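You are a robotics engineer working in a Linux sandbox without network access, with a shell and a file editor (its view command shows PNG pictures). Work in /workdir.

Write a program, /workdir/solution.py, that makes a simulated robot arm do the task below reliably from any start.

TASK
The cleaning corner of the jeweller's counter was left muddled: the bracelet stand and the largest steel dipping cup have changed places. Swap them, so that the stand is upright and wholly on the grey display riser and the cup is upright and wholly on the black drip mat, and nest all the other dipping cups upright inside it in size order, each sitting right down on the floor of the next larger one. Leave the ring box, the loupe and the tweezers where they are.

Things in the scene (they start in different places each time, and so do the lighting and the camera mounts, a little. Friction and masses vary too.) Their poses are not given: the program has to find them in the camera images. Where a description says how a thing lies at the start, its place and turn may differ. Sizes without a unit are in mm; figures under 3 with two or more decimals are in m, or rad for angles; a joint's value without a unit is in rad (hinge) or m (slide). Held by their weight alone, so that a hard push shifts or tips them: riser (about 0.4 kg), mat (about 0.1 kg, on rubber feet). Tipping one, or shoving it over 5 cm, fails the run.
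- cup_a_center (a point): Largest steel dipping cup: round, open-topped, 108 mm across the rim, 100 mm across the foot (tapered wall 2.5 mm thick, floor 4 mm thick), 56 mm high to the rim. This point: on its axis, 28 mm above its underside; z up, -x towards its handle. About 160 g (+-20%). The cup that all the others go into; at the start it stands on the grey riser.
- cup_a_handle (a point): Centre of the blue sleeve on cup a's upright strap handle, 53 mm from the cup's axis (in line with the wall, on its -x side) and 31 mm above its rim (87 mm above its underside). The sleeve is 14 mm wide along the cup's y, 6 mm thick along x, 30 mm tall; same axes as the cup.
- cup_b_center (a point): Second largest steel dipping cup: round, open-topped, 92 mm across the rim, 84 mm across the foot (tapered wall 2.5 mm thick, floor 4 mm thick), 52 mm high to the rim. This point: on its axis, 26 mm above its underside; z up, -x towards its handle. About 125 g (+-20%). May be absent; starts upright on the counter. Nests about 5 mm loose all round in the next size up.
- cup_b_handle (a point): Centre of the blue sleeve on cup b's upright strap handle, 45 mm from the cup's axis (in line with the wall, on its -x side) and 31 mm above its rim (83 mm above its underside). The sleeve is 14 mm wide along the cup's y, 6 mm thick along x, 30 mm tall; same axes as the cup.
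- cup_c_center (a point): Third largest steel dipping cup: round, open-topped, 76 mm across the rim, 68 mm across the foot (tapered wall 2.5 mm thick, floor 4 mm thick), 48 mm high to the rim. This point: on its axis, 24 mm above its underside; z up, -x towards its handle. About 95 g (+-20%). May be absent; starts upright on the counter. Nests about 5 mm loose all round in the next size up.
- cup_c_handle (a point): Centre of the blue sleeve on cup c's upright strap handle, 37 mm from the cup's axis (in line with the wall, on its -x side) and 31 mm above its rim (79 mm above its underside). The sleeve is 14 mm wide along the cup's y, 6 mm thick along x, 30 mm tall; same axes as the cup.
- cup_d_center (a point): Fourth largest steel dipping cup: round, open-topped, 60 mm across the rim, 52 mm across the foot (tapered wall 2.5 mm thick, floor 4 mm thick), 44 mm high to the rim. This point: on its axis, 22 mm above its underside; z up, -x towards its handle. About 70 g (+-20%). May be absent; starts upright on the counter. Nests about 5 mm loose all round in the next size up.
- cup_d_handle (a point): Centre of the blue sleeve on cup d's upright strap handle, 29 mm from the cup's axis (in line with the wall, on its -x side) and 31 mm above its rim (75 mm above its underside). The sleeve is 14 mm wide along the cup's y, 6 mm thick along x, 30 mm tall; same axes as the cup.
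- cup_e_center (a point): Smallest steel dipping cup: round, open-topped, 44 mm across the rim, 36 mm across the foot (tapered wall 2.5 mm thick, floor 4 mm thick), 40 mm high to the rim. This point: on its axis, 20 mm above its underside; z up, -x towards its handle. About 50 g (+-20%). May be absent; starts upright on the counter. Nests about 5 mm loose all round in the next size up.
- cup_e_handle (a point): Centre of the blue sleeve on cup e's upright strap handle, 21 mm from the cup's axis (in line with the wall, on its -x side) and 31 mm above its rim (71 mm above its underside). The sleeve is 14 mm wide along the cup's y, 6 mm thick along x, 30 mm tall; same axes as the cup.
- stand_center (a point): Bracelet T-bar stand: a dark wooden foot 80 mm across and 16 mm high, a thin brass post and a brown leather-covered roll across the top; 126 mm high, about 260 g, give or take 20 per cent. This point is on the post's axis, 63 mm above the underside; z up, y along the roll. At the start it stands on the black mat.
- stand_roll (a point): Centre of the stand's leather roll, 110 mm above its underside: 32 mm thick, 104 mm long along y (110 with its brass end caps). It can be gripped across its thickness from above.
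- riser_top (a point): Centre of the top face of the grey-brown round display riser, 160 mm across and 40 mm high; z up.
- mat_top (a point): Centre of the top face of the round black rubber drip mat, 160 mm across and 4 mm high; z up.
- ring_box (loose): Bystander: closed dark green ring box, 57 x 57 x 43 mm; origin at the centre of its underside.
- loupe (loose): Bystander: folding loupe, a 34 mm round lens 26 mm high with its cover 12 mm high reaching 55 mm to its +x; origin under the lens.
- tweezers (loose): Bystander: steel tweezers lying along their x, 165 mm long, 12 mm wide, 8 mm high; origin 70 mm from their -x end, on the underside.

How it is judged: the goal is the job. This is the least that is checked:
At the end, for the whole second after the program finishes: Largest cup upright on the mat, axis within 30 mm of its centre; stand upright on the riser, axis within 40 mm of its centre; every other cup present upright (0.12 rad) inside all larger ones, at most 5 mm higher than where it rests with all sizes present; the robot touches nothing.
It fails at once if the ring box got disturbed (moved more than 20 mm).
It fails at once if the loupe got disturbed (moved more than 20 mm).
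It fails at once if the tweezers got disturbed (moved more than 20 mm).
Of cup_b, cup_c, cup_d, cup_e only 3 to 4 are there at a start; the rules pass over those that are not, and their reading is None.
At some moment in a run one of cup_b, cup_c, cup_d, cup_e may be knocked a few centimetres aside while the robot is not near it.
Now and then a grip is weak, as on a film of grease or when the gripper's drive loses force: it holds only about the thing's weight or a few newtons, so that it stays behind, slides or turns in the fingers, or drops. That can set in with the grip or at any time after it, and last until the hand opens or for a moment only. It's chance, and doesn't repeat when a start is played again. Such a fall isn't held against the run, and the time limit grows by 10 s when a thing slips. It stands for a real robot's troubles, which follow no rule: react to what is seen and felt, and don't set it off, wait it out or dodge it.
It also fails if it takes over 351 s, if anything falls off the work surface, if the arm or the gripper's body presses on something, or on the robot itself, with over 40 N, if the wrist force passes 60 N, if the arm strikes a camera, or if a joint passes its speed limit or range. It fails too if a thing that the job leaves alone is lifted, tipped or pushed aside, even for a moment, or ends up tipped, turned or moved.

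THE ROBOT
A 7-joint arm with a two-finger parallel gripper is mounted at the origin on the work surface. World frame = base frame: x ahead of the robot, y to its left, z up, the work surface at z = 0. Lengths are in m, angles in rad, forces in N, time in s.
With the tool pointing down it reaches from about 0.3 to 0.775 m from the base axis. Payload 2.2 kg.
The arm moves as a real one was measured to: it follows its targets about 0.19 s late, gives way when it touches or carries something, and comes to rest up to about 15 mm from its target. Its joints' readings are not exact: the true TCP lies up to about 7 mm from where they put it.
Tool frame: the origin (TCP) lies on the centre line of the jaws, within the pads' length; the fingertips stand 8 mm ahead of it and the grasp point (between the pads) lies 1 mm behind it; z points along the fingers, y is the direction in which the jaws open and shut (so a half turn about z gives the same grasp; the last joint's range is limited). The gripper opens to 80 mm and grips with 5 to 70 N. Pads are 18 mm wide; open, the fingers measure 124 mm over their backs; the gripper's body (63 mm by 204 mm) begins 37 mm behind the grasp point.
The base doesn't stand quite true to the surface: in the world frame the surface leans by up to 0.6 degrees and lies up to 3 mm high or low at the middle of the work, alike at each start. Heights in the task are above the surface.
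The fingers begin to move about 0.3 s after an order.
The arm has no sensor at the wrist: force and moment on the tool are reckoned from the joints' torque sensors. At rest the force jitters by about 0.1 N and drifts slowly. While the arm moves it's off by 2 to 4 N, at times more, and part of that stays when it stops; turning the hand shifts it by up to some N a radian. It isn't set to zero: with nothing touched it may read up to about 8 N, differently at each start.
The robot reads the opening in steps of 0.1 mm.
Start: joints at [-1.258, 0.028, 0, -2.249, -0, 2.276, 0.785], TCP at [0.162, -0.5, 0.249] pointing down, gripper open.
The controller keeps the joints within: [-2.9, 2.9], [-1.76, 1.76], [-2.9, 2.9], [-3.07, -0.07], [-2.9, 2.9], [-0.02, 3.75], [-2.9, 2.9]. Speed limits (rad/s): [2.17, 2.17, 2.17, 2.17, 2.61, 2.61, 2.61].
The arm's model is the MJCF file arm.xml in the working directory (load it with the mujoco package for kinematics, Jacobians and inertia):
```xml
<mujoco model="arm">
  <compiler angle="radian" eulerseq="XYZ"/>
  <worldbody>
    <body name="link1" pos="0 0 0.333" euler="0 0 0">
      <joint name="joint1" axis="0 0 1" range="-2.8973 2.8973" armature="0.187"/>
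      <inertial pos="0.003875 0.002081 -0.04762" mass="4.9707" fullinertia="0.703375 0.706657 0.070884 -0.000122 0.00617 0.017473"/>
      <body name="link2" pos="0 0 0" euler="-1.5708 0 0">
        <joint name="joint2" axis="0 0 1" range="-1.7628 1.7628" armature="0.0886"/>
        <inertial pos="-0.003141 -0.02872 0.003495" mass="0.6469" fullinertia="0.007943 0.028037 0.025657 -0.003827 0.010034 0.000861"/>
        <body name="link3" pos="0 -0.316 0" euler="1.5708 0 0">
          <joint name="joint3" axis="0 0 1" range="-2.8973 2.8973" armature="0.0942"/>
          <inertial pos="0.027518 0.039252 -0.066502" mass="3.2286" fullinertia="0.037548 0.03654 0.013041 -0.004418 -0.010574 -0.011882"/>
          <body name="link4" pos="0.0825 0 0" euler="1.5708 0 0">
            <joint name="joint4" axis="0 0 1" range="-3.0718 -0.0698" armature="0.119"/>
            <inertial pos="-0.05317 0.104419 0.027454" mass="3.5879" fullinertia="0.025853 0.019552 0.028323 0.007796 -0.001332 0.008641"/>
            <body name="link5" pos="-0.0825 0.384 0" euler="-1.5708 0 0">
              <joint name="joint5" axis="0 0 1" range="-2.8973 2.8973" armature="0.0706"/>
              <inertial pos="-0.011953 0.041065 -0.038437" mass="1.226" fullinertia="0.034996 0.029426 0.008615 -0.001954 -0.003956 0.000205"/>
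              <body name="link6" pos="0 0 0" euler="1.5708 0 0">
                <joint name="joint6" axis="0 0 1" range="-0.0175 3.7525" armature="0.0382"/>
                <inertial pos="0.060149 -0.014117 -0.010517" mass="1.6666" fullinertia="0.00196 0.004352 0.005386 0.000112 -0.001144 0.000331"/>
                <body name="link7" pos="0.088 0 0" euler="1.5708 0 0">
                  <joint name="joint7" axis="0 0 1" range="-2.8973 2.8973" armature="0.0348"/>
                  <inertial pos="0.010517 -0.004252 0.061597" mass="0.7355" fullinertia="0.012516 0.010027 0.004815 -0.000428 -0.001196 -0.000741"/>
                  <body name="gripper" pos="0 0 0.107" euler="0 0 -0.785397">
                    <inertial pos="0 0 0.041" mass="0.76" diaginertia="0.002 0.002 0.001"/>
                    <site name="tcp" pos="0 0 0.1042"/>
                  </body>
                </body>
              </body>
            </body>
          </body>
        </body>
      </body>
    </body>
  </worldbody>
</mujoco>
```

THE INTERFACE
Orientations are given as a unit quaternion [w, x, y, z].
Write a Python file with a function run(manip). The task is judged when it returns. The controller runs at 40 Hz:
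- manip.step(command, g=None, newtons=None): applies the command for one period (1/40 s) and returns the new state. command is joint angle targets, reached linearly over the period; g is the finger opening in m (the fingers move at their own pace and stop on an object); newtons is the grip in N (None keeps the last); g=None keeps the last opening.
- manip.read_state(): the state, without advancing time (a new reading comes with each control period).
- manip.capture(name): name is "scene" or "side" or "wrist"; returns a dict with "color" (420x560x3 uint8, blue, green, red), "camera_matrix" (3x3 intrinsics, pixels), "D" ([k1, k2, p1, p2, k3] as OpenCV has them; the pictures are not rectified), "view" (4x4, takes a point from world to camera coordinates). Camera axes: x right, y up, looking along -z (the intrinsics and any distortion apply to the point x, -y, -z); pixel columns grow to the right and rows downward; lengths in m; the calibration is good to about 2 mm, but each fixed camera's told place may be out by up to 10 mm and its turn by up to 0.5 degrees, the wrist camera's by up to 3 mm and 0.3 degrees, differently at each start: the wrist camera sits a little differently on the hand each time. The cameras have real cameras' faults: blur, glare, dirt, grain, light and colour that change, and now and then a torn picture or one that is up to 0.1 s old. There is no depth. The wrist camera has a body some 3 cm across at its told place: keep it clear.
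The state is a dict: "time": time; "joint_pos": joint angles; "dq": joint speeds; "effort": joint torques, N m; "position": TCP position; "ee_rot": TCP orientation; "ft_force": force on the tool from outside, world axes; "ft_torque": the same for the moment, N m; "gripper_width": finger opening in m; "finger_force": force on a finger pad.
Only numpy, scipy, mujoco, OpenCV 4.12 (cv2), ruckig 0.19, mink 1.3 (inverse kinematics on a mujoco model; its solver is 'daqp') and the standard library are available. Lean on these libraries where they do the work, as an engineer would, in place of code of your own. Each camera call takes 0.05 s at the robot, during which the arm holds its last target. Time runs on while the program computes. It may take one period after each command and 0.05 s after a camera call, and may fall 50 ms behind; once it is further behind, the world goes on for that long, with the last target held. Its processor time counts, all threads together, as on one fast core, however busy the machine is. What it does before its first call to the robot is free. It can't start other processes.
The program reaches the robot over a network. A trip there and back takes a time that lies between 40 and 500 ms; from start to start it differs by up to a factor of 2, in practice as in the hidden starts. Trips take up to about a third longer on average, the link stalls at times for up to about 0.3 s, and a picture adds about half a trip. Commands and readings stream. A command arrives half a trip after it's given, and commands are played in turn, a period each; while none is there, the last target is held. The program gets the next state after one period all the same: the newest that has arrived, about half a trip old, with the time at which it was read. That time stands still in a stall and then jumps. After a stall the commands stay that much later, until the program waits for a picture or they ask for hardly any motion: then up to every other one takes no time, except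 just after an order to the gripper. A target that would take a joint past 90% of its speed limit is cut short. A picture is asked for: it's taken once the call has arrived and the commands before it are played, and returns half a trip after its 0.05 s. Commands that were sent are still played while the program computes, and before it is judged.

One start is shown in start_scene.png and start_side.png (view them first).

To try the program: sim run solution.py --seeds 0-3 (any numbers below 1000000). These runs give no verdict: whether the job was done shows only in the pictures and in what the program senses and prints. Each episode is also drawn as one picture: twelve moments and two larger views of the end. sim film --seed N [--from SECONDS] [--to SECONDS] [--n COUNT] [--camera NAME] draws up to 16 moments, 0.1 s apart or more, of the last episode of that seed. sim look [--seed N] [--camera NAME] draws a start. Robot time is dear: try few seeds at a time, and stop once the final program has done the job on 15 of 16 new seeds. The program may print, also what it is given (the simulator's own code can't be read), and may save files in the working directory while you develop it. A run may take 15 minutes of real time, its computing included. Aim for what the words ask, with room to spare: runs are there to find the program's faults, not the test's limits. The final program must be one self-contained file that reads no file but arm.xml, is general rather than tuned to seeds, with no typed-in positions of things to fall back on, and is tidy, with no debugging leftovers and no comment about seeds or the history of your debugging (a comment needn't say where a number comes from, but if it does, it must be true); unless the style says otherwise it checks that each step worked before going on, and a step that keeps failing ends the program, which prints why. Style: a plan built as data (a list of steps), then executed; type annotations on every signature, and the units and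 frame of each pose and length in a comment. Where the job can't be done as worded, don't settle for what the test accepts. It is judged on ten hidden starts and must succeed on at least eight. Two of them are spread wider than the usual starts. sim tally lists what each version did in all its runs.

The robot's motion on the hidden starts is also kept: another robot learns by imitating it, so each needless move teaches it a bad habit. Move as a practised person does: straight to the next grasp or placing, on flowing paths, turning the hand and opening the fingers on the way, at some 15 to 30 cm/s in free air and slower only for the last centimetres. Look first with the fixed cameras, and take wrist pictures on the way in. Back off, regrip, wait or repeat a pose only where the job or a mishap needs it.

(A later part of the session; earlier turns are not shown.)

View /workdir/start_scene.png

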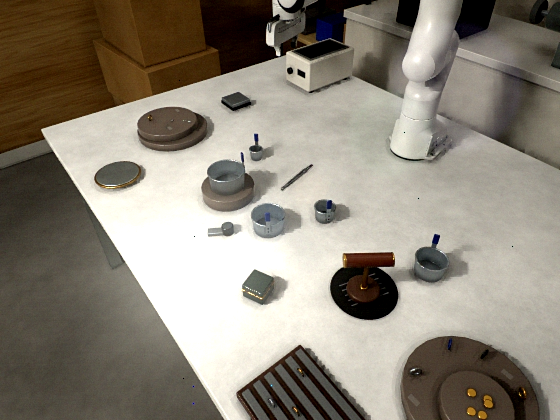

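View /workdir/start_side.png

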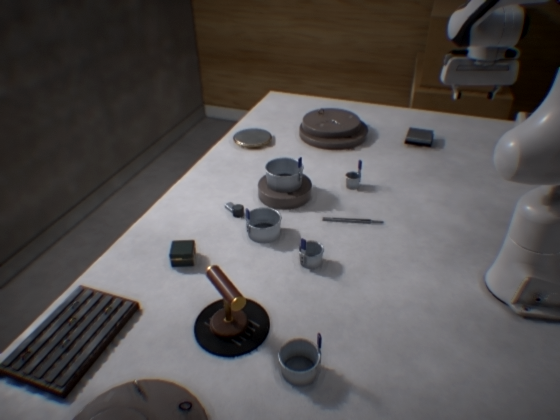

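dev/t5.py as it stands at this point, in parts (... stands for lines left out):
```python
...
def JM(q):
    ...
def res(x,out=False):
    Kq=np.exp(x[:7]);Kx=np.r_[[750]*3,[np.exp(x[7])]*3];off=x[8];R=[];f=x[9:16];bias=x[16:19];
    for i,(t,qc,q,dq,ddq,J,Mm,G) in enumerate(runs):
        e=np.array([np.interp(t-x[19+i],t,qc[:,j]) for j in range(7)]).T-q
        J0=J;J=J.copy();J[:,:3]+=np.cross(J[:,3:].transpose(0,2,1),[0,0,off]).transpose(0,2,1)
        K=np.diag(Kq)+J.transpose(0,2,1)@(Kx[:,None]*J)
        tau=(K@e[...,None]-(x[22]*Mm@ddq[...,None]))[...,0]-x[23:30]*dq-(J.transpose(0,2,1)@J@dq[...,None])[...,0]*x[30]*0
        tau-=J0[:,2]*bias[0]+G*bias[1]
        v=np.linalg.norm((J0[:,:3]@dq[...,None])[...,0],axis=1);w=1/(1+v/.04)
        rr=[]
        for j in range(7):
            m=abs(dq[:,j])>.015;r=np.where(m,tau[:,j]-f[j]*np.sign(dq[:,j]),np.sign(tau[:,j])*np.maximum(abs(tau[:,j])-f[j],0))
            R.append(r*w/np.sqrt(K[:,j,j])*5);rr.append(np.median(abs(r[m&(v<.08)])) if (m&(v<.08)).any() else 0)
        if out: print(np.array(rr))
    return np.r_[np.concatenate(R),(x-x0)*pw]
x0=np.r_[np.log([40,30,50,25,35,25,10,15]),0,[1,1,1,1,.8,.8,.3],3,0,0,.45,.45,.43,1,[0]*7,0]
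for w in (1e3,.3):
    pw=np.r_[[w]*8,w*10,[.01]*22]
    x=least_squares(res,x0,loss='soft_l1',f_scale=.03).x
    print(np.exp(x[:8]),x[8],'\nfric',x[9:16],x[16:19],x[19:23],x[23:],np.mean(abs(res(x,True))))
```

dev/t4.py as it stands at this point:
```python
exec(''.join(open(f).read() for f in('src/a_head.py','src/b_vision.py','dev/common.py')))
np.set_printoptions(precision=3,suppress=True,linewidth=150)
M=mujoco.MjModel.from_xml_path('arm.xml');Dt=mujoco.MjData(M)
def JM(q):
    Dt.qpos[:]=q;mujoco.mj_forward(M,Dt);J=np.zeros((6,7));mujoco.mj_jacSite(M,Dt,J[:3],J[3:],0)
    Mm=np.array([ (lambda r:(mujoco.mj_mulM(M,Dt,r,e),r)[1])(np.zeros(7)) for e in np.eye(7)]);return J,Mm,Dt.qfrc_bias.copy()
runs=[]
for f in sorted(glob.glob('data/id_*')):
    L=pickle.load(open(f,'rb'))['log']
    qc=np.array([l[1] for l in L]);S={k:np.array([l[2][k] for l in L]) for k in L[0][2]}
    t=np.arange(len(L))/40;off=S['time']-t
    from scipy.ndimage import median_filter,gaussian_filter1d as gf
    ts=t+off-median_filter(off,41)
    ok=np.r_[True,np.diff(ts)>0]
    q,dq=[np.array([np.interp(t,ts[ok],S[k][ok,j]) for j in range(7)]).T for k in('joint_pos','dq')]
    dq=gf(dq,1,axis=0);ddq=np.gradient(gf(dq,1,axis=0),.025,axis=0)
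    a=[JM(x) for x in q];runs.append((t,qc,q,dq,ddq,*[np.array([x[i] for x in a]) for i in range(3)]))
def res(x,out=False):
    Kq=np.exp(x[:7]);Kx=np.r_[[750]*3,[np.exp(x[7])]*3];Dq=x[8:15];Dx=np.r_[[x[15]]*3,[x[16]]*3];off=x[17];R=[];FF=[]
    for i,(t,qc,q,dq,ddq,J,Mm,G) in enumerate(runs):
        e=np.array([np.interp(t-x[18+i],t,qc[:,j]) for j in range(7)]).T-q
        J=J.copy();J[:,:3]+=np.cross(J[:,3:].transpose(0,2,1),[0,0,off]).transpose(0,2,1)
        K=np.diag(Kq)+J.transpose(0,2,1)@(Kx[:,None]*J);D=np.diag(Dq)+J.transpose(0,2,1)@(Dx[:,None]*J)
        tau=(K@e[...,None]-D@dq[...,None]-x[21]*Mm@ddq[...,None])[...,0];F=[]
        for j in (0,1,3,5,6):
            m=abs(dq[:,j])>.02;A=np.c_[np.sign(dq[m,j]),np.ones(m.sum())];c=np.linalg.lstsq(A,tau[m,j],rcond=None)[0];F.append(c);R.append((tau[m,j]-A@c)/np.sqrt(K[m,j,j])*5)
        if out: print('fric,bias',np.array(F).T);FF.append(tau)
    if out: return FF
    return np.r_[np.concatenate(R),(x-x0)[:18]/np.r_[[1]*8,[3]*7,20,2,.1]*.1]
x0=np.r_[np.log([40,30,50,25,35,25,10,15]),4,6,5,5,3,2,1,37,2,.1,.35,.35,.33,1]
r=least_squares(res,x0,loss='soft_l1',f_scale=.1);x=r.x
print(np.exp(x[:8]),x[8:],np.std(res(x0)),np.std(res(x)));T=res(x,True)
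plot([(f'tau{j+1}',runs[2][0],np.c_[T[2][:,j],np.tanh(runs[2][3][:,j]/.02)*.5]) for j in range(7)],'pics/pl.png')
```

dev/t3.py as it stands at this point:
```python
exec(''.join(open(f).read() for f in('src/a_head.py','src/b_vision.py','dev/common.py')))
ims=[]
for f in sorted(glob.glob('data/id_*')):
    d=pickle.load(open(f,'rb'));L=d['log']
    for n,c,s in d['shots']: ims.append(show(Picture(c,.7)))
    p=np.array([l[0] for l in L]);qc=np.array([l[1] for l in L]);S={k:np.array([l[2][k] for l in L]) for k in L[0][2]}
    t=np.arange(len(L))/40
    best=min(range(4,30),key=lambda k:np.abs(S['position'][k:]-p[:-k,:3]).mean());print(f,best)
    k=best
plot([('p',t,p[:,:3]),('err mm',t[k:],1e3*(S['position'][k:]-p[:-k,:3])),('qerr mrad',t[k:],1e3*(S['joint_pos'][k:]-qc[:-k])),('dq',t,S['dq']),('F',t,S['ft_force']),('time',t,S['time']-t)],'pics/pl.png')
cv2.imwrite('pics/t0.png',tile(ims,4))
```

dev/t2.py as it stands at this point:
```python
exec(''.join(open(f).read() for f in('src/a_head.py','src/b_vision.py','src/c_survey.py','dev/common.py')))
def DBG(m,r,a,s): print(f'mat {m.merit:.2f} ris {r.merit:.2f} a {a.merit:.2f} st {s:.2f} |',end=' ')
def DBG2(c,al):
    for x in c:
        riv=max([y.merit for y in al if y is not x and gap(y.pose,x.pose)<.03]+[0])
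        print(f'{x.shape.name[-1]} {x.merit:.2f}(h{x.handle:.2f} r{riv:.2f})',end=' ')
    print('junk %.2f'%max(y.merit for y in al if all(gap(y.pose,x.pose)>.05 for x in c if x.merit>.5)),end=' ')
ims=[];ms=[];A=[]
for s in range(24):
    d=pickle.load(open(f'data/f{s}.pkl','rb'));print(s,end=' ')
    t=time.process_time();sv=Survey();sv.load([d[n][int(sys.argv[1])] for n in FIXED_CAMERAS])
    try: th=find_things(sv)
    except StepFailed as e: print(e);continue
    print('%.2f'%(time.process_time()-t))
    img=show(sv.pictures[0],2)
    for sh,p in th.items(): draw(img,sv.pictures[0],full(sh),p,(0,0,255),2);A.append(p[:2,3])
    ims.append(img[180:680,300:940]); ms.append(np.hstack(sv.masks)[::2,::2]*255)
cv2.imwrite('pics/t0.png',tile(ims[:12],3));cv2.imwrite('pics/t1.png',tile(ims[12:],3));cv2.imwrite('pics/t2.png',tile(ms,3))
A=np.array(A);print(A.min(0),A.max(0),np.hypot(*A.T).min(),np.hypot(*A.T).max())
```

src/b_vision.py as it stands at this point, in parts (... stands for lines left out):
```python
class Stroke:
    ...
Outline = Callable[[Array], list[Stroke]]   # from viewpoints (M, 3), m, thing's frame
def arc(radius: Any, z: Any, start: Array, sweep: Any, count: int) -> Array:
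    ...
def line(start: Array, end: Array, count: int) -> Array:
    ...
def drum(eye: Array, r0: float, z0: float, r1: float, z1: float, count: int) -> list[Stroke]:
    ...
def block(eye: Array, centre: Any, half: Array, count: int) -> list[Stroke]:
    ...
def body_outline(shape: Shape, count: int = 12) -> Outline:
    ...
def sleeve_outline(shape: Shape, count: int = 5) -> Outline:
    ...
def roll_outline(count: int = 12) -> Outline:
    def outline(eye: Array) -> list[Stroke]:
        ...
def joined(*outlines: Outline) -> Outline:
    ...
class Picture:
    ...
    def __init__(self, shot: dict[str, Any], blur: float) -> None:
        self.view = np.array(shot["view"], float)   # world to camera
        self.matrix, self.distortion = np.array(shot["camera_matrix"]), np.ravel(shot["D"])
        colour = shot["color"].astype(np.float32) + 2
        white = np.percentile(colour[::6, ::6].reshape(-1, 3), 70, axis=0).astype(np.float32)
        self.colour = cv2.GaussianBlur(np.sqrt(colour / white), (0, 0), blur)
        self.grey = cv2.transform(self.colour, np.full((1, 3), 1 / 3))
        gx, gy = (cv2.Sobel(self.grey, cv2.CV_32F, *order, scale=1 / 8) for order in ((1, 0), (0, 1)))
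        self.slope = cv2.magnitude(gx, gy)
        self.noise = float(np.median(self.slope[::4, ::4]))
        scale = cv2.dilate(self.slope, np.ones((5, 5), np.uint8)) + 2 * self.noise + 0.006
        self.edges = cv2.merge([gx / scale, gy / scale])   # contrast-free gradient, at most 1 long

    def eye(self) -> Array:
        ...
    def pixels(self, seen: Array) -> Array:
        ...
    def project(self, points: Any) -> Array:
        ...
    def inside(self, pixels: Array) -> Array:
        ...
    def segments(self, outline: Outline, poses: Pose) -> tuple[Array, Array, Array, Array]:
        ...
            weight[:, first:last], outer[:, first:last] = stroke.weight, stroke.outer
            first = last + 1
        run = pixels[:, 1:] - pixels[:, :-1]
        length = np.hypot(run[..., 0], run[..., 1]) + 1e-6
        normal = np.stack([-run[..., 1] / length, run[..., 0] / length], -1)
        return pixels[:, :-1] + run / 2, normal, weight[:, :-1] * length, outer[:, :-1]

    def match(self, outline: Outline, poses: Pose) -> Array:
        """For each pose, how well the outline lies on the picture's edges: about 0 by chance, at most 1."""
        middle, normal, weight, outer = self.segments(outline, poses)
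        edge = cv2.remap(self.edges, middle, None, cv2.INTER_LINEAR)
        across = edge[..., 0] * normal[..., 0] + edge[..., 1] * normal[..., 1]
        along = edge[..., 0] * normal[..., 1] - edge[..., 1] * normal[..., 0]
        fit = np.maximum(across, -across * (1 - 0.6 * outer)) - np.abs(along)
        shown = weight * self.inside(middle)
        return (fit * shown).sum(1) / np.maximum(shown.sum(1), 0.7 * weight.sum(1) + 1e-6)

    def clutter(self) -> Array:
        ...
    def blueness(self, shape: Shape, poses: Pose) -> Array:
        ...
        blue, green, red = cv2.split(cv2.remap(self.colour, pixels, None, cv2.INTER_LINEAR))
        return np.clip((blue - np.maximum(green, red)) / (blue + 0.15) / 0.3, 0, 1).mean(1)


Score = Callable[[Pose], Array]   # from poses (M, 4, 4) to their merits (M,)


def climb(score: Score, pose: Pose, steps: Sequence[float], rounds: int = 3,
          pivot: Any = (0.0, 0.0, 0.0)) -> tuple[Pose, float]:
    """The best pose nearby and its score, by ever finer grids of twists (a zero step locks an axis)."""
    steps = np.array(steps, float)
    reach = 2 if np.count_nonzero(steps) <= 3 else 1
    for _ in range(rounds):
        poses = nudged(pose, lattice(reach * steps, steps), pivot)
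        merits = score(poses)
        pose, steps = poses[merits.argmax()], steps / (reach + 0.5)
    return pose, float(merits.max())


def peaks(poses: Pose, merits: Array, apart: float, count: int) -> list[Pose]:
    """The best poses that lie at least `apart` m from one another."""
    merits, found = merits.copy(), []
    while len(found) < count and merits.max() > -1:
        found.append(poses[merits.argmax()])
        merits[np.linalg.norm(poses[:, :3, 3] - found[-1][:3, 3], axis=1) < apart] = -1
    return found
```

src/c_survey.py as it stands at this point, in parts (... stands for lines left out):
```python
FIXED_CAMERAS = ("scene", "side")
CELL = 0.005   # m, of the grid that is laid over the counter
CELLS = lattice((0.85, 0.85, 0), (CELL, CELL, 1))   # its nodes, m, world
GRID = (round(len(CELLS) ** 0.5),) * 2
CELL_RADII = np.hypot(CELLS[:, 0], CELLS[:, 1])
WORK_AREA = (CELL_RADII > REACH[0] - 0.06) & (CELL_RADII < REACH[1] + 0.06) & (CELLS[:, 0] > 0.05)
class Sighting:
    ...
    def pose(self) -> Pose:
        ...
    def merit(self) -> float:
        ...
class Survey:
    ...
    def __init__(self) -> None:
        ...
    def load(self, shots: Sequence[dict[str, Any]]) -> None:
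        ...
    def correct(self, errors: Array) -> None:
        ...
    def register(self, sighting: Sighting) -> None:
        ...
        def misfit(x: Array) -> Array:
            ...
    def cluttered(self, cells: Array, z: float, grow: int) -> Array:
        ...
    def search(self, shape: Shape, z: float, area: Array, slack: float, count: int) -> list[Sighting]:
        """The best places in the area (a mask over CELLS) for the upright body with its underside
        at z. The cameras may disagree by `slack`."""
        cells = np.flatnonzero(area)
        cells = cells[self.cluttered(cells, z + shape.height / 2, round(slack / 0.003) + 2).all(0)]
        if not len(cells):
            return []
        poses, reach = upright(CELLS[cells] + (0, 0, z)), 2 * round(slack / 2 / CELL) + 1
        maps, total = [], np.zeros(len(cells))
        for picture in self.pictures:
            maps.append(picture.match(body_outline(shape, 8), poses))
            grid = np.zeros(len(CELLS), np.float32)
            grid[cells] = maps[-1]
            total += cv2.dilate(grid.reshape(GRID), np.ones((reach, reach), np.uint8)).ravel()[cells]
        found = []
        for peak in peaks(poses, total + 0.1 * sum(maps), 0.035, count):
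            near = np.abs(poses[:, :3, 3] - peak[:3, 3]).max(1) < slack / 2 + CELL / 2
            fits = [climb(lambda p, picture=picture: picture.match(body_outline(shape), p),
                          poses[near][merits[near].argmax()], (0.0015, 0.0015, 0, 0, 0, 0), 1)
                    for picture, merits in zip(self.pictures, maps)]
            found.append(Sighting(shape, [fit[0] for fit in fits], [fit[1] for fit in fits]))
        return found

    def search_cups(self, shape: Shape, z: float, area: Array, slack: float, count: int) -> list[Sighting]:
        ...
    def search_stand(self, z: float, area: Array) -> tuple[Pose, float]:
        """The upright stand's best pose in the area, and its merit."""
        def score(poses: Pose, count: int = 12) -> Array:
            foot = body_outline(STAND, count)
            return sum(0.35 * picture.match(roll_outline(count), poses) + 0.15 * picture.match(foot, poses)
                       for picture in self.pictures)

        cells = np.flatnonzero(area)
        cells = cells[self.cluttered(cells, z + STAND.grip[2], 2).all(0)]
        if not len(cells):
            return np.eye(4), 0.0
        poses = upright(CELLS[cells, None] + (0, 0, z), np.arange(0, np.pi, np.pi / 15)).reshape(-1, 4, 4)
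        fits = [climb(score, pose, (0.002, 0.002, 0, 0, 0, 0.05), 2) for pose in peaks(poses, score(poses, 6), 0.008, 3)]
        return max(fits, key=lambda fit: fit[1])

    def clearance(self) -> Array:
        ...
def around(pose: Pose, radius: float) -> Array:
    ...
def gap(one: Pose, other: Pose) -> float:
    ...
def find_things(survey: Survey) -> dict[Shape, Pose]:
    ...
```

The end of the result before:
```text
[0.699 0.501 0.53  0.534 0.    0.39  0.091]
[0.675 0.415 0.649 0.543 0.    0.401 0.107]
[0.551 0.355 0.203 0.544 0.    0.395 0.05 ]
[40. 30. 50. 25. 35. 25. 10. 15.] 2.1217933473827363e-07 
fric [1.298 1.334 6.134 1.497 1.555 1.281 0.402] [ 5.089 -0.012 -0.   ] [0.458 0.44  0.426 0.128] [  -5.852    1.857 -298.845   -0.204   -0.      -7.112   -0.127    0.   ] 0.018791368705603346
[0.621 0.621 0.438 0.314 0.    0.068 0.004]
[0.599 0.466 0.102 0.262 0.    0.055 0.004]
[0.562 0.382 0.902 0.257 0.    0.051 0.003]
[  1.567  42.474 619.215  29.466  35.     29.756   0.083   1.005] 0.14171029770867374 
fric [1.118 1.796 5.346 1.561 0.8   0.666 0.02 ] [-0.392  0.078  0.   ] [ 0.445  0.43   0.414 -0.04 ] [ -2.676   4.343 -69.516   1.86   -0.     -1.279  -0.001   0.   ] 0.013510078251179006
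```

```bash
cd /workdir; mkdir -p data/old; mv data/id_* data/old/; cat > dev/id2.py <<'E'
import numpy as np,pickle
def run(m):
    rng=np.random.default_rng(0);q=m.read_state()['joint_pos'].copy();log=[]
    def step(x): log.append((None,x.copy(),m.step(x)))
    for c in ([-.5,0.0,0,-2.2,0,2.2,0],[0.2,.55,0,-1.4,0,1.95,1.]):
        c=np.array(c);q0=q.copy()
        for u in np.linspace(0,1,100): q=q0+(c-q0)*(3*u*u-2*u**3);step(q)
        s=np.ones(7);v=np.zeros(7)
        for k in range(14):
            s=np.where(abs(q-c)>.07,-np.sign(q-c),rng.choice([-1,1],7));sp=rng.uniform(.035,.07,7)
            for i in range(70): v+=.3*(s*sp-v);q=q+v/40;step(q)
    pickle.dump(dict(log=log),open('data/id_slow.pkl','wb'))
E
sim run dev/id2.py --seeds 3; python3 - <<'E'
s=open('dev/t5.py').read()
s=s.replace(".45,.45,.43,1,",".35,.35,.35,0,").replace("[.01]*22","[.01]*11,10,10,10,[.3]*8").replace("(1e3,.3)","(1e3,.1)").replace("*x[30]*0","*x[30]*10").replace("w=1/(1+v/.04)","w=(abs(dq).max(1)<.1)*1.")
exec(s)
E
```

```text
seed 3: ran (55.44 s)
  peaks (forces smoothed over 0.04 s; joint_speed as a share of its limit): {'wrist_N': 1.12, 'joint_speed': 0.23}
seed 3 drawn, picture: /workdir/pics/film_29_3.png
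1 run
[0.564 0.27  0.65  0.351 0.127 0.336 0.051]
[40. 30. 50. 25. 35. 25. 10. 15.] 1.8896241018414116e-06 
fric [1.405 1.525 1.619 1.254 1.173 1.316 0.37 ] [2.91  0.026 0.   ] [ 0.422  0.35   0.35  -0.314] [ -7.705  -1.892 -12.561  -2.21   -3.297  -6.791  -0.538  -0.023] 0.11059090637412067
[0.525 0.255 0.341 0.233 0.077 0.087 0.045]
[31.567 42.485 70.181 35.09  28.716 43.441  9.835 17.903] 0.09532229585551716 
fric [1.013 2.082 1.375 1.334 0.933 1.359 0.39 ] [ 2.32   0.039 -0.   ] [ 0.406  0.35   0.35  -0.042] [-0.417  0.152 -3.857  0.033 -2.812 -4.818 -0.337  0.019] 0.08449517178402659
```

```bash
cd /workdir; python3 - <<'E'
s=open('dev/t4.py').read();exec(s[:s.index('def res(')])
t,qc,q,dq,ddq,J,Mm,G=runs[0]
for d in (.35,):
  e=np.array([np.interp(t-d,t,qc[:,j]) for j in range(7)]).T-q
  vc=np.gradient(e+q,.025,axis=0)
  for a,b in((110,1070),(1200,2150)):
    m=np.zeros(len(t),bool);m[a:b]=1;m&=(abs(dq-vc).max(1)<.025)&(abs(dq).min(1)>.015)
    A=np.c_[np.sign(dq[m]),np.ones(m.sum())];c=np.linalg.lstsq(A,e[m],rcond=None)[0];print(m.sum());print(c.T*1e3,(e[m]-A@c).std(0)*1e3)
    j=J[m].mean(0);K=np.diag([40,30,50,25,35,25,10])+j.T@np.diag([750]*3+[15]*3)@j;print(np.linalg.inv(K)*1e3)
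plot([(f'e{j+1}',t,np.c_[np.clip(e[:,j]*1e3,-70,70),np.clip(dq[:,j],-.1,.1)*200]) for j in range(7)],'pics/pl.png')
E
```

View /workdir/pics/pl.png

```text
378
[[14.761 -4.464 -4.464  0.338  0.749  0.696  1.139 -1.594]
 [-0.203  8.874  8.874  7.214  0.685  1.267 -0.301 -9.575]
 [-7.64   7.016  7.016  0.273 -0.307  0.695  1.115 -1.082]
 [ 1.1    4.647  4.647 15.719 -0.502 -5.559 -0.957  0.216]
 [-0.139  0.244  0.244 -0.284 22.557 -0.406 -3.034  2.503]
 [ 1.341 -0.076 -0.076 -6.452 -0.391 24.164 -0.566 -5.144]
 [ 2.322 -0.383 -0.383 -0.251 -7.34   0.558 18.861 -3.931]] [0.923 1.188 1.045 1.706 1.153 1.55  1.88 ]
[[ 12.728  -0.02   -9.886  -0.024  -1.794   0.024   2.376]
 [ -0.02    9.671   0.011   7.801   0.08   -2.97   -0.026]
 [ -9.886   0.011  12.027  -0.023  -1.676   0.044   1.902]
 [ -0.024   7.801  -0.023  12.667   0.051 -10.786   0.002]
 [ -1.794   0.08   -1.676   0.051  20.427   0.004  -9.659]
 [  0.024  -2.97    0.044 -10.786   0.004  24.794  -0.11 ]
 [  2.376  -0.026   1.902   0.002  -9.659  -0.11   46.609]]
337
[[11.103 -0.041 -8.595 -0.496 -0.671 -0.262  0.119 -0.847]
 [-0.481 16.561  1.015 10.563  0.408 -0.793 -0.169 -8.17 ]
 [-7.478 -0.007 15.415  0.173 -2.189  0.112  0.332 -0.521]
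 [-0.577 15.842  1.605 21.389  0.356 -6.385 -0.138  0.551]
 [ 0.003  0.091 -1.295  0.968 21.637 -0.042 -2.117  3.799]
 [ 0.55  -1.918 -0.838 -7.057 -0.251 22.348  0.033 -2.426]
 [-1.051  0.578  1.715  1.429 -3.483 -0.659 17.765 -3.257]] [0.59  0.647 0.522 0.883 0.836 0.647 0.744]
[[ 10.059   0.029  -9.478  -0.112  -1.061   0.057   1.639]
 [  0.029   8.161  -0.115   9.998   0.024  -3.884   0.021]
 [ -9.478  -0.115  12.739  -0.007  -3.562   0.007   1.417]
 [ -0.112   9.998  -0.007  18.378   0.04  -11.869   0.007]
 [ -1.061   0.024  -3.562   0.04   20.579  -0.014  -7.305]
 [  0.057  -3.884   0.007 -11.869  -0.014  22.796   0.001]
 [  1.639   0.021   1.417   0.007  -7.305   0.001  43.735]]
```

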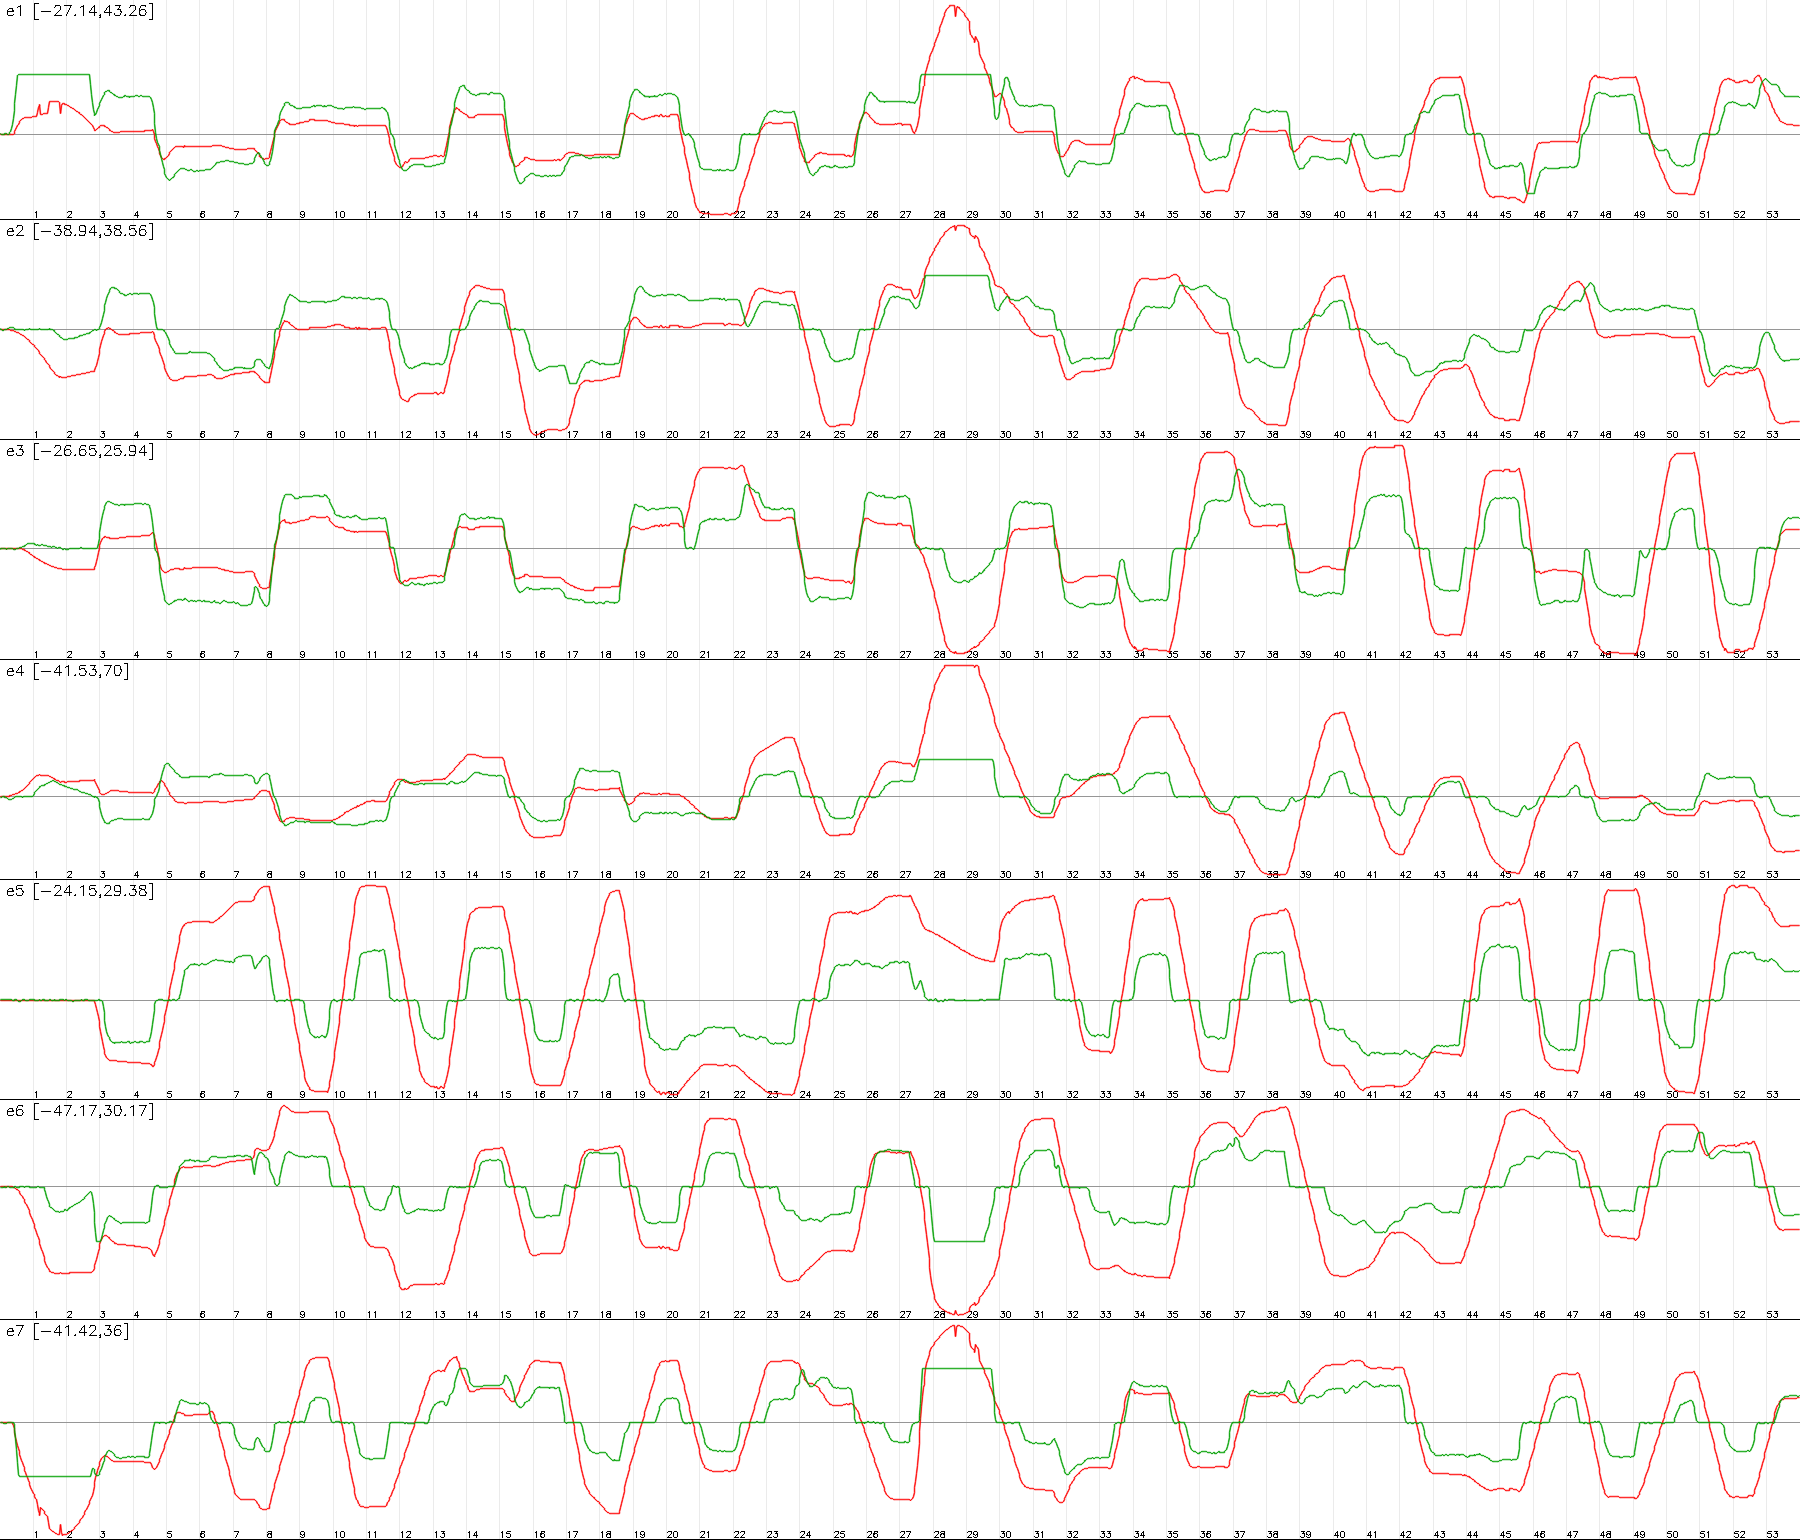

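```bash
cd /workdir; python3 - <<'E'
s=open('dev/t4.py').read();exec(s[:s.index('def res(')])
t,qc,q,dq,ddq,J,Mm,G=runs[0]
def E(d): return np.array([np.interp(t-d,t,qc[:,j]) for j in range(7)]).T-q
vc=np.gradient(E(.35)+q,.025,axis=0)
m=np.zeros(len(t),bool);m[110:1070]=1;m[1200:2150]=1;m&=(abs(dq-vc).max(1)<.025)&(abs(dq).min(1)>.015)
def res(x):
    Kq=np.exp(x[:7]);Kx=np.r_[[750]*3,[np.exp(x[7])]*3];j=J[m].copy();j[:,:3]+=np.cross(j[:,3:].transpose(0,2,1),[0,0,x[8]]).transpose(0,2,1)
    K=np.diag(Kq)+j.transpose(0,2,1)@(Kx[:,None]*j)
    tau=np.sign(dq[m])*(x[9:16]+x[26]*abs(G[m]))+J[m][:,2]*x[16]+x[17]*G[m]+x[19:26]
    r=E(x[18])[m]-np.linalg.solve(K,tau[...,None])[...,0]
    res.r=r;res.c=(J[m]@r[...,None])[...,0]
    return np.r_[r.ravel()*1e3,res.c[:,:3].ravel()*3e3,(x-x0)*pw]
x0=np.r_[np.log([40,30,50,25,35,25,10,15]),0,[1,1,1,1,.8,.8,.3],0,0,.35,[0]*7,0]
for g,l in((1,1),(1e5,1),(1e5,1e5)):
  pw=np.r_[[3]*8,10,[.1]*7,.1,g,1,[3]*7,l]
  x=least_squares(res,x0,loss='soft_l1').x;res(x)
  print(np.exp(x[:8]),x[8],'\nf',x[9:16],x[16:19],x[19:],res.r.std(0)*1e3,res.c.std(0)*1e3)
E
```

```text
[ 63.911  49.548 104.646  45.439  74.748  46.379  34.107  34.648] 0.10585553613465078 
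f [1.54  1.95  1.77  1.306 1.968 1.353 0.985] [10.214 -0.064  0.396] [-0.476  0.765 -0.341 -1.388  0.284 -0.441 -0.159  0.011] [1.253 1.418 1.455 1.507 1.075 1.458 1.783] [0.606 1.28  1.122 1.352 3.065 3.351]
[59.975 45.505 96.718 44.971 82.511 49.662 32.789 34.663] 0.10301060684748715 
f [1.424 1.748 1.644 1.211 2.094 1.413 0.953] [ 4.551 -0.     0.4  ] [-0.466 -0.266 -0.36  -0.179  0.273 -0.099 -0.15   0.013] [1.242 1.403 1.407 1.677 1.158 1.735 1.677] [0.721 1.276 1.143 1.445 3.306 3.312]
[56.57  46.903 91.331 41.046 79.852 49.352 30.613 33.694] 0.10697596581441579 
f [1.342 2.224 1.549 1.437 2.017 1.412 0.902] [ 4.32  -0.     0.402] [-0.449 -0.435 -0.345 -0.08   0.266 -0.079 -0.142  0.   ] [1.253 1.632 1.419 1.729 1.173 1.751 1.62 ] [0.699 1.288 1.18  1.496 3.407 3.276]
```

```bash
cd /workdir; cat > dev/t6.py <<'E'
exec(''.join(open(f).read() for f in('src/a_head.py','src/b_vision.py','dev/common.py')))
ims=[]
for s in (0,4,13,19):
    d=pickle.load(open(f'data/f{s}.pkl','rb'));pic=Picture(d['wrist'][0],.7);st=d['s']
    T=np.eye(4);T[:3,:3]=Rotation.from_quat(st['ee_rot'],scalar_first=True).as_matrix();T[:3,3]=st['position']
    im=show(pic,3)
    for sg in(1,-1):
        o=lambda eye:block(eye,(0,sg*(st['gripper_width']/2+.005),-.0005),np.array([.009,.005,.0085]),3)
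        draw(im,pic,o,T,(0,0,255),3)
    ims.append(im[950:])
d=pickle.load(open('data/old/id_4271093.pkl','rb'));e=pickle.load(open('data/old/id_4297777.pkl','rb'))
ims.append(np.hstack([show(Picture(x['shots'][k][1],.5),3)[330:1000,a:a+840] for x,k,a in((d,1,550),(e,2,550))]))
cv2.imwrite('pics/t0.png',np.vstack(ims))
E
python3 dev/t6.py
```

View /workdir/pics/t0.png

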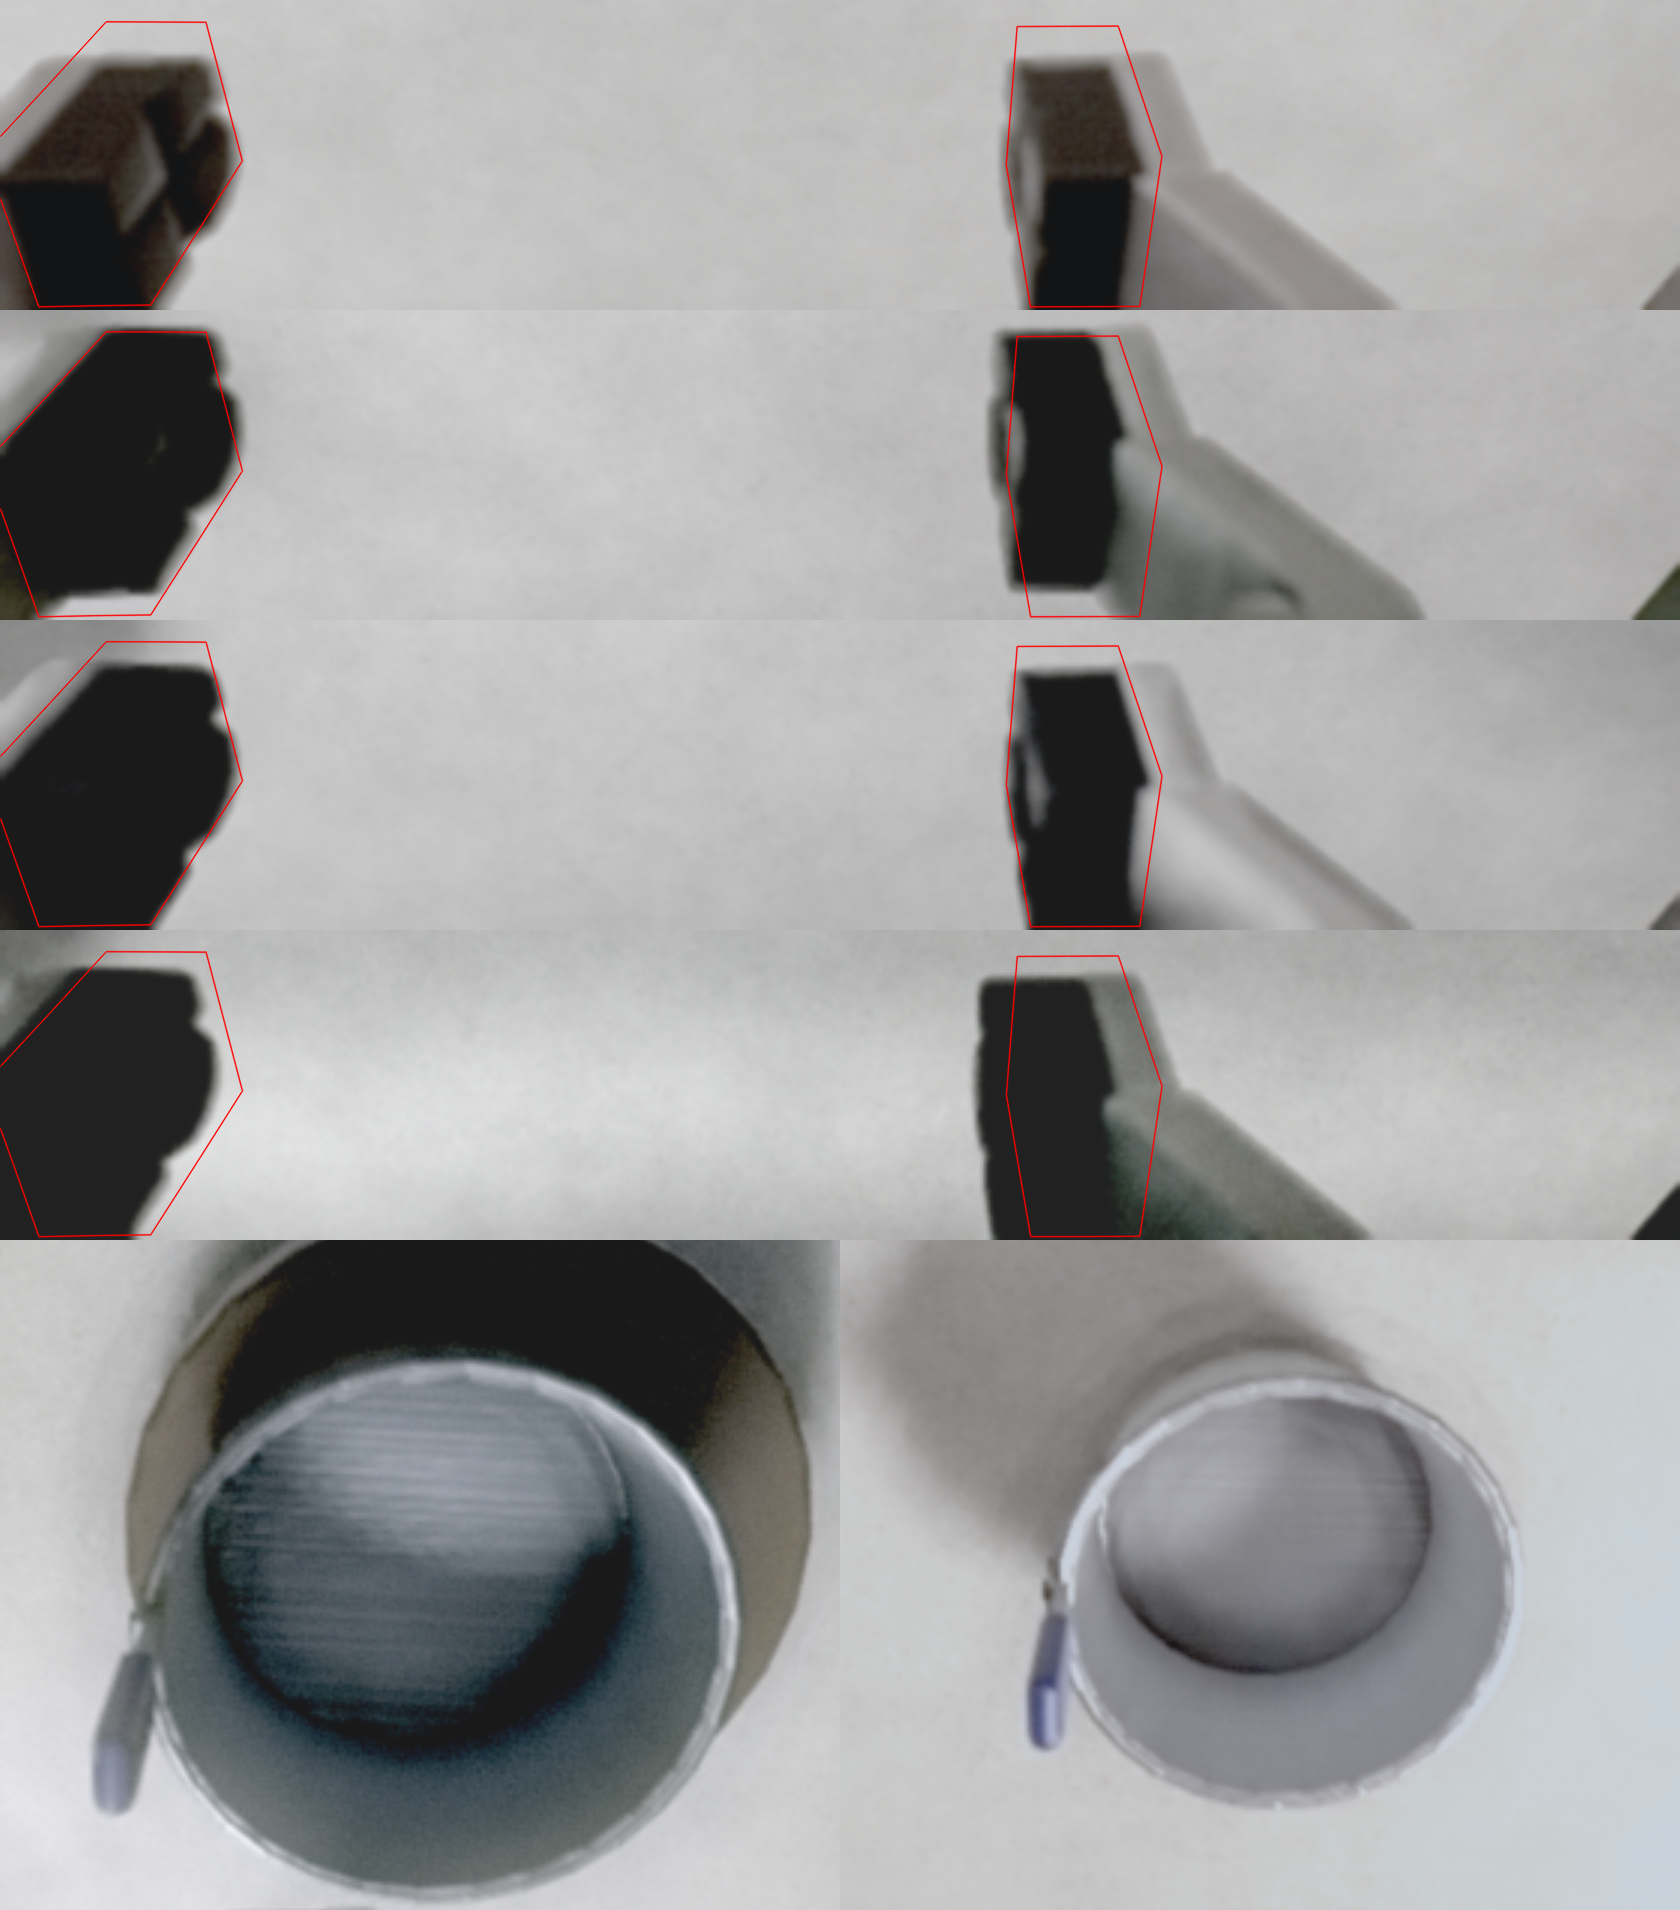

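```bash
cd /workdir; python3 - <<'E'
s=open('src/b_vision.py').read()
s=s.replace('''        scale = cv2.dilate(self.slope, np.ones((5, 5), np.uint8)) + 2 * self.noise + 0.006
        self.edges = cv2.merge([gx / scale, gy / scale])   # contrast-free gradient, at most 1 long
''','''        strongest = cv2.dilate(self.slope, np.ones((2 * round(2 * blur) + 1,) * 2, np.uint8))
        scale = strongest + 2 * self.noise + 0.005 / blur
        self.edges = cv2.merge([gx / scale, gy / scale])   # contrast-free gradient, at most 1 long
        self.open = np.ones(self.grey.shape, np.float32)   # 0 where something known is in the way
''')
s=s.replace('''    def match(self, outline: Outline, poses: Pose) -> Array:
        """For each pose, how well the outline lies on the picture's edges: about 0 by chance, at most 1."""''','''    def hide(self, points: Array) -> None:
        """Leaves what lies behind the hull of these world points out of all matching."""
        hull = cv2.convexHull(np.round(self.project(points)).astype(np.int32))
        cv2.fillConvexPoly(self.open, hull, 0.0)
        cv2.polylines(self.open, [hull], True, 0.0, 9)

    def match(self, outline: Outline, poses: Pose, least: float = 0.7) -> Array:
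        """For each pose, how well the outline lies on the picture's edges: about 0 by chance, at most 1.
        It falls off when less than the share `least` of the outline is in view."""''')
s=s.replace("shown = weight * self.inside(middle)","shown = weight * cv2.remap(self.open, middle, None, cv2.INTER_NEAREST)").replace("0.7 * weight.sum(1)","least * weight.sum(1)")
a=s.index('def climb(');b=s.index('def peaks(')
s=s[:a]+'''def moves(**steps: float) -> Array:
    """Twists, one a row: shifts along x, y, z (m) and turns about them, rx, ry, rz (rad)."""
    return np.array([step * np.eye(6)[("x", "y", "z", "rx", "ry", "rz").index(axis)] for axis, step in steps.items()])


def variants(pose: Pose, steps: Array, counts: Sequence[int], pivot: Any = (0.0, 0.0, 0.0)) -> Pose:
    """The poses reached by up to +-count of each of the twists `steps`."""
    return nudged(pose, lattice(counts, np.ones(len(counts))) @ steps, pivot)


def climb(score: Score, pose: Pose, steps: Array, rounds: int = 3,
          pivot: Any = (0.0, 0.0, 0.0)) -> tuple[Pose, float]:
    """The best pose nearby and its score, by ever finer grids of the twists `steps`."""
    reach, shrink = (2, 0.45) if len(steps) <= 3 else (1, 0.7)
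    for _ in range(rounds):
        poses = variants(pose, steps, [reach] * len(steps), pivot)
        merits = score(poses)
        pose, steps = poses[merits.argmax()], steps * shrink
    return pose, float(merits.max())


'''+s[b:]
open('src/b_vision.py','w').write(s)
s=open('src/c_survey.py').read()
s=s.replace("(0.0015, 0.0015, 0, 0, 0, 0)","moves(x=0.0015, y=0.0015)").replace("(0.002, 0.002, 0, 0, 0, 0.05)","moves(x=0.002, y=0.002, rz=0.05)")
open('src/c_survey.py','w').write(s)
E
cat > dev/t7.py <<'E'
exec(''.join(open(f).read() for f in('src/a_head.py','src/b_vision.py','dev/common.py')))
np.set_printoptions(precision=2,suppress=True,linewidth=170)
from scipy.optimize import minimize
P=[]
for s in range(24):
    d=pickle.load(open(f'data/f{s}.pkl','rb'));st=d['s']
    T=np.eye(4);T[:3,:3]=Rotation.from_quat(st['ee_rot'],scalar_first=True).as_matrix();T[:3,3]=st['position']
    c=dict(d['wrist'][0]);c['view']=c['view']@T;P.append((Picture(c,3),Picture(c,1.5),st['gripper_width']))
def pads(w,p): return lambda eye:[s for sg in(1,-1) for s in block(eye,(0,sg*(w/2+p[3]+p[1]),p[4]),np.array(p[:3]),6)]
p=np.array([.0087,.004,.0085,0,-.001])
for it in range(3):
    X=[]
    for c,f,w in P:
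        V=variants(np.eye(4),moves(x=.001,y=.001,z=.001),[6,5,5]);x=V[c.match(pads(w,p),V).argmax()]
        X.append(climb(lambda V:f.match(pads(w,p),V),x,moves(x=.0005,y=.0005,z=.0005)))
    t=np.array([x[0][:3,3] for x in X])*1e3;print(p*1e3,t.mean(0),t.std(0),np.array([x[1] for x in X]))
    mz=t.mean(0)[2]/1e3
    for x in X:x[0][2,3]-=mz
    p[4]+=mz
    p=minimize(lambda p:-sum(f.match(pads(w,p/1e3),x[0][None])[0] for (c,f,w),x in zip(P,X)),p*1e3,method='Nelder-Mead',options=dict(maxfev=150,initial_simplex=np.r_[[p*1e3],p*1e3+.5*np.eye(5)])).x/1e3
print(t.T)
# rim profile
for f in sorted(glob.glob('data/old/id_*')):
    d=pickle.load(open(f,'rb'))
    for n,c,s in d['shots']:
        sh={x.name:x for x in CUPS}.get(n)
        if not sh: continue
        co,fi=Picture(c,2.5),Picture(c,.9)
        V=variants(d['th'][n],moves(x=.002,y=.002,z=.005),[10,10,2]);x=V[co.match(body_outline(sh),V).argmax()]
        def rim(a,b): return lambda eye:[Stroke(arc(sh.rim+a,sh.height-.0005,eye[:,0]*0,2*np.pi,60),1,1),Stroke(arc(sh.rim+b,sh.height-.0005,eye[:,0]*0,2*np.pi,60))]
        out=[]
        for w in(.002,.0025,.003,.0035,.004):
            ray=x[:3,3]+[0,0,sh.height]-fi.eye();st=np.r_[moves(x=.0007,y=.0007),[np.r_[ray/ray[2]*.002,0,0,0]]]
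            sc=lambda V:fi.match(rim(-.00125-w/2,-.00125+w/2),V)
            V=variants(x,st,[5,5,6]);y,m=climb(sc,V[sc(V).argmax()],st/2);out+=[m,(y[2,3]-d['th'][n][2,3])*1e3]
        print(n,np.array(out),(y[:2,3]-d['th'][n][:2,3])*1e3)
E
python3 dev/t7.py
```

```text
[ 8.7  4.   8.5  0.  -1. ] [-0.46 -1.7  -1.75] [1.31 1.1  1.87] [0.56 0.44 0.54 0.39 0.42 0.48 0.44 0.45 0.49 0.52 0.48 0.51 0.47 0.49 0.49 0.51 0.47 0.4  0.41 0.37 0.36 0.36 0.43 0.53]
[ 8.82  4.18  8.42 -0.19 -2.78] [-0.09 -1.46 -0.43] [1.17 1.2  1.93] [0.58 0.45 0.57 0.43 0.47 0.48 0.48 0.5  0.54 0.55 0.53 0.55 0.48 0.54 0.53 0.53 0.5  0.42 0.43 0.39 0.36 0.38 0.42 0.52]
[ 8.79  4.4   8.46 -0.42 -3.19] [ 0.07 -1.32 -0.18] [1.17 1.13 1.64] [0.59 0.47 0.59 0.49 0.49 0.47 0.5  0.55 0.57 0.57 0.55 0.57 0.52 0.59 0.56 0.52 0.51 0.46 0.47 0.43 0.4  0.41 0.42 0.54]
[[-1.4  -1.28 -1.78  1.    0.62  1.52  0.83  0.73  0.23  0.1  -1.62 -2.    1.5   0.5  -0.6   1.1  -1.28  2.2  -0.78  0.    0.78  1.67 -0.1  -0.38]
 [ 0.   -3.4  -0.78 -1.1  -1.1  -0.62  0.   -1.9  -2.38  0.1  -3.12 -0.5  -1.12  0.23 -0.38 -3.9  -1.72 -1.9  -0.6  -3.   -1.28 -1.6  -0.5  -1.  ]
 [-0.6   0.1   0.17 -1.22  4.4   4.2  -2.65 -0.73 -0.9  -0.48  1.35  1.1  -1.28 -1.4  -0.9   1.12 -0.65 -1.1  -1.75  0.1  -1.05 -0.67  0.33 -1.72]]
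cup a [0.47 5.45 0.53 5.55 0.56 5.75 0.55 5.8  0.52 5.8 ] [  3.7  -11.88]
cup b [0.48 7.2  0.52 6.55 0.54 6.55 0.51 6.65 0.47 6.8 ] [ 4.28 -1.77]
cup c [0.46 5.7  0.48 6.1  0.49 5.55 0.5  5.2  0.49 5.65] [-1.5 -7. ]
cup d [ 0.42 -3.41  0.44  3.    0.45  3.96  0.49  7.51  0.51  7.  ] [5.52 2.57]
cup e [ 0.38  8.8   0.42  9.05  0.44 18.3   0.44 17.    0.46 18.95] [10.18  7.08]
cup a [ 0.43 12.45  0.45 11.75  0.44 11.25  0.45 10.25  0.45 10.  ] [11.77 -2.47]
cup b [ 0.46  8.2   0.48  8.75  0.49 10.8   0.5  12.2   0.51 11.75] [12.43 -4.93]
cup c [ 0.36 18.75  0.4  14.9   0.44 13.45  0.47 13.2   0.46 12.55] [11.88  2.2 ]
cup d [ 0.41  6.25  0.46  5.59  0.48  5.75  0.46  5.2   0.45 10.31] [12.93 -3.86]
cup a [0.43 4.2  0.44 4.45 0.44 7.25 0.49 6.75 0.53 7.75] [  8.81 -12.35]
cup b [0.44 0.1  0.48 1.55 0.5  2.75 0.53 3.45 0.55 3.25] [  6.69 -16.78]
cup c [ 0.44  9.75  0.46 14.25  0.48 13.    0.51 13.2   0.51 13.  ] [10.21 -1.52]
cup e [ 0.38  3.96  0.42  2.9   0.43 17.    0.46 18.    0.47  9.9 ] [12.15 -6.75]
```

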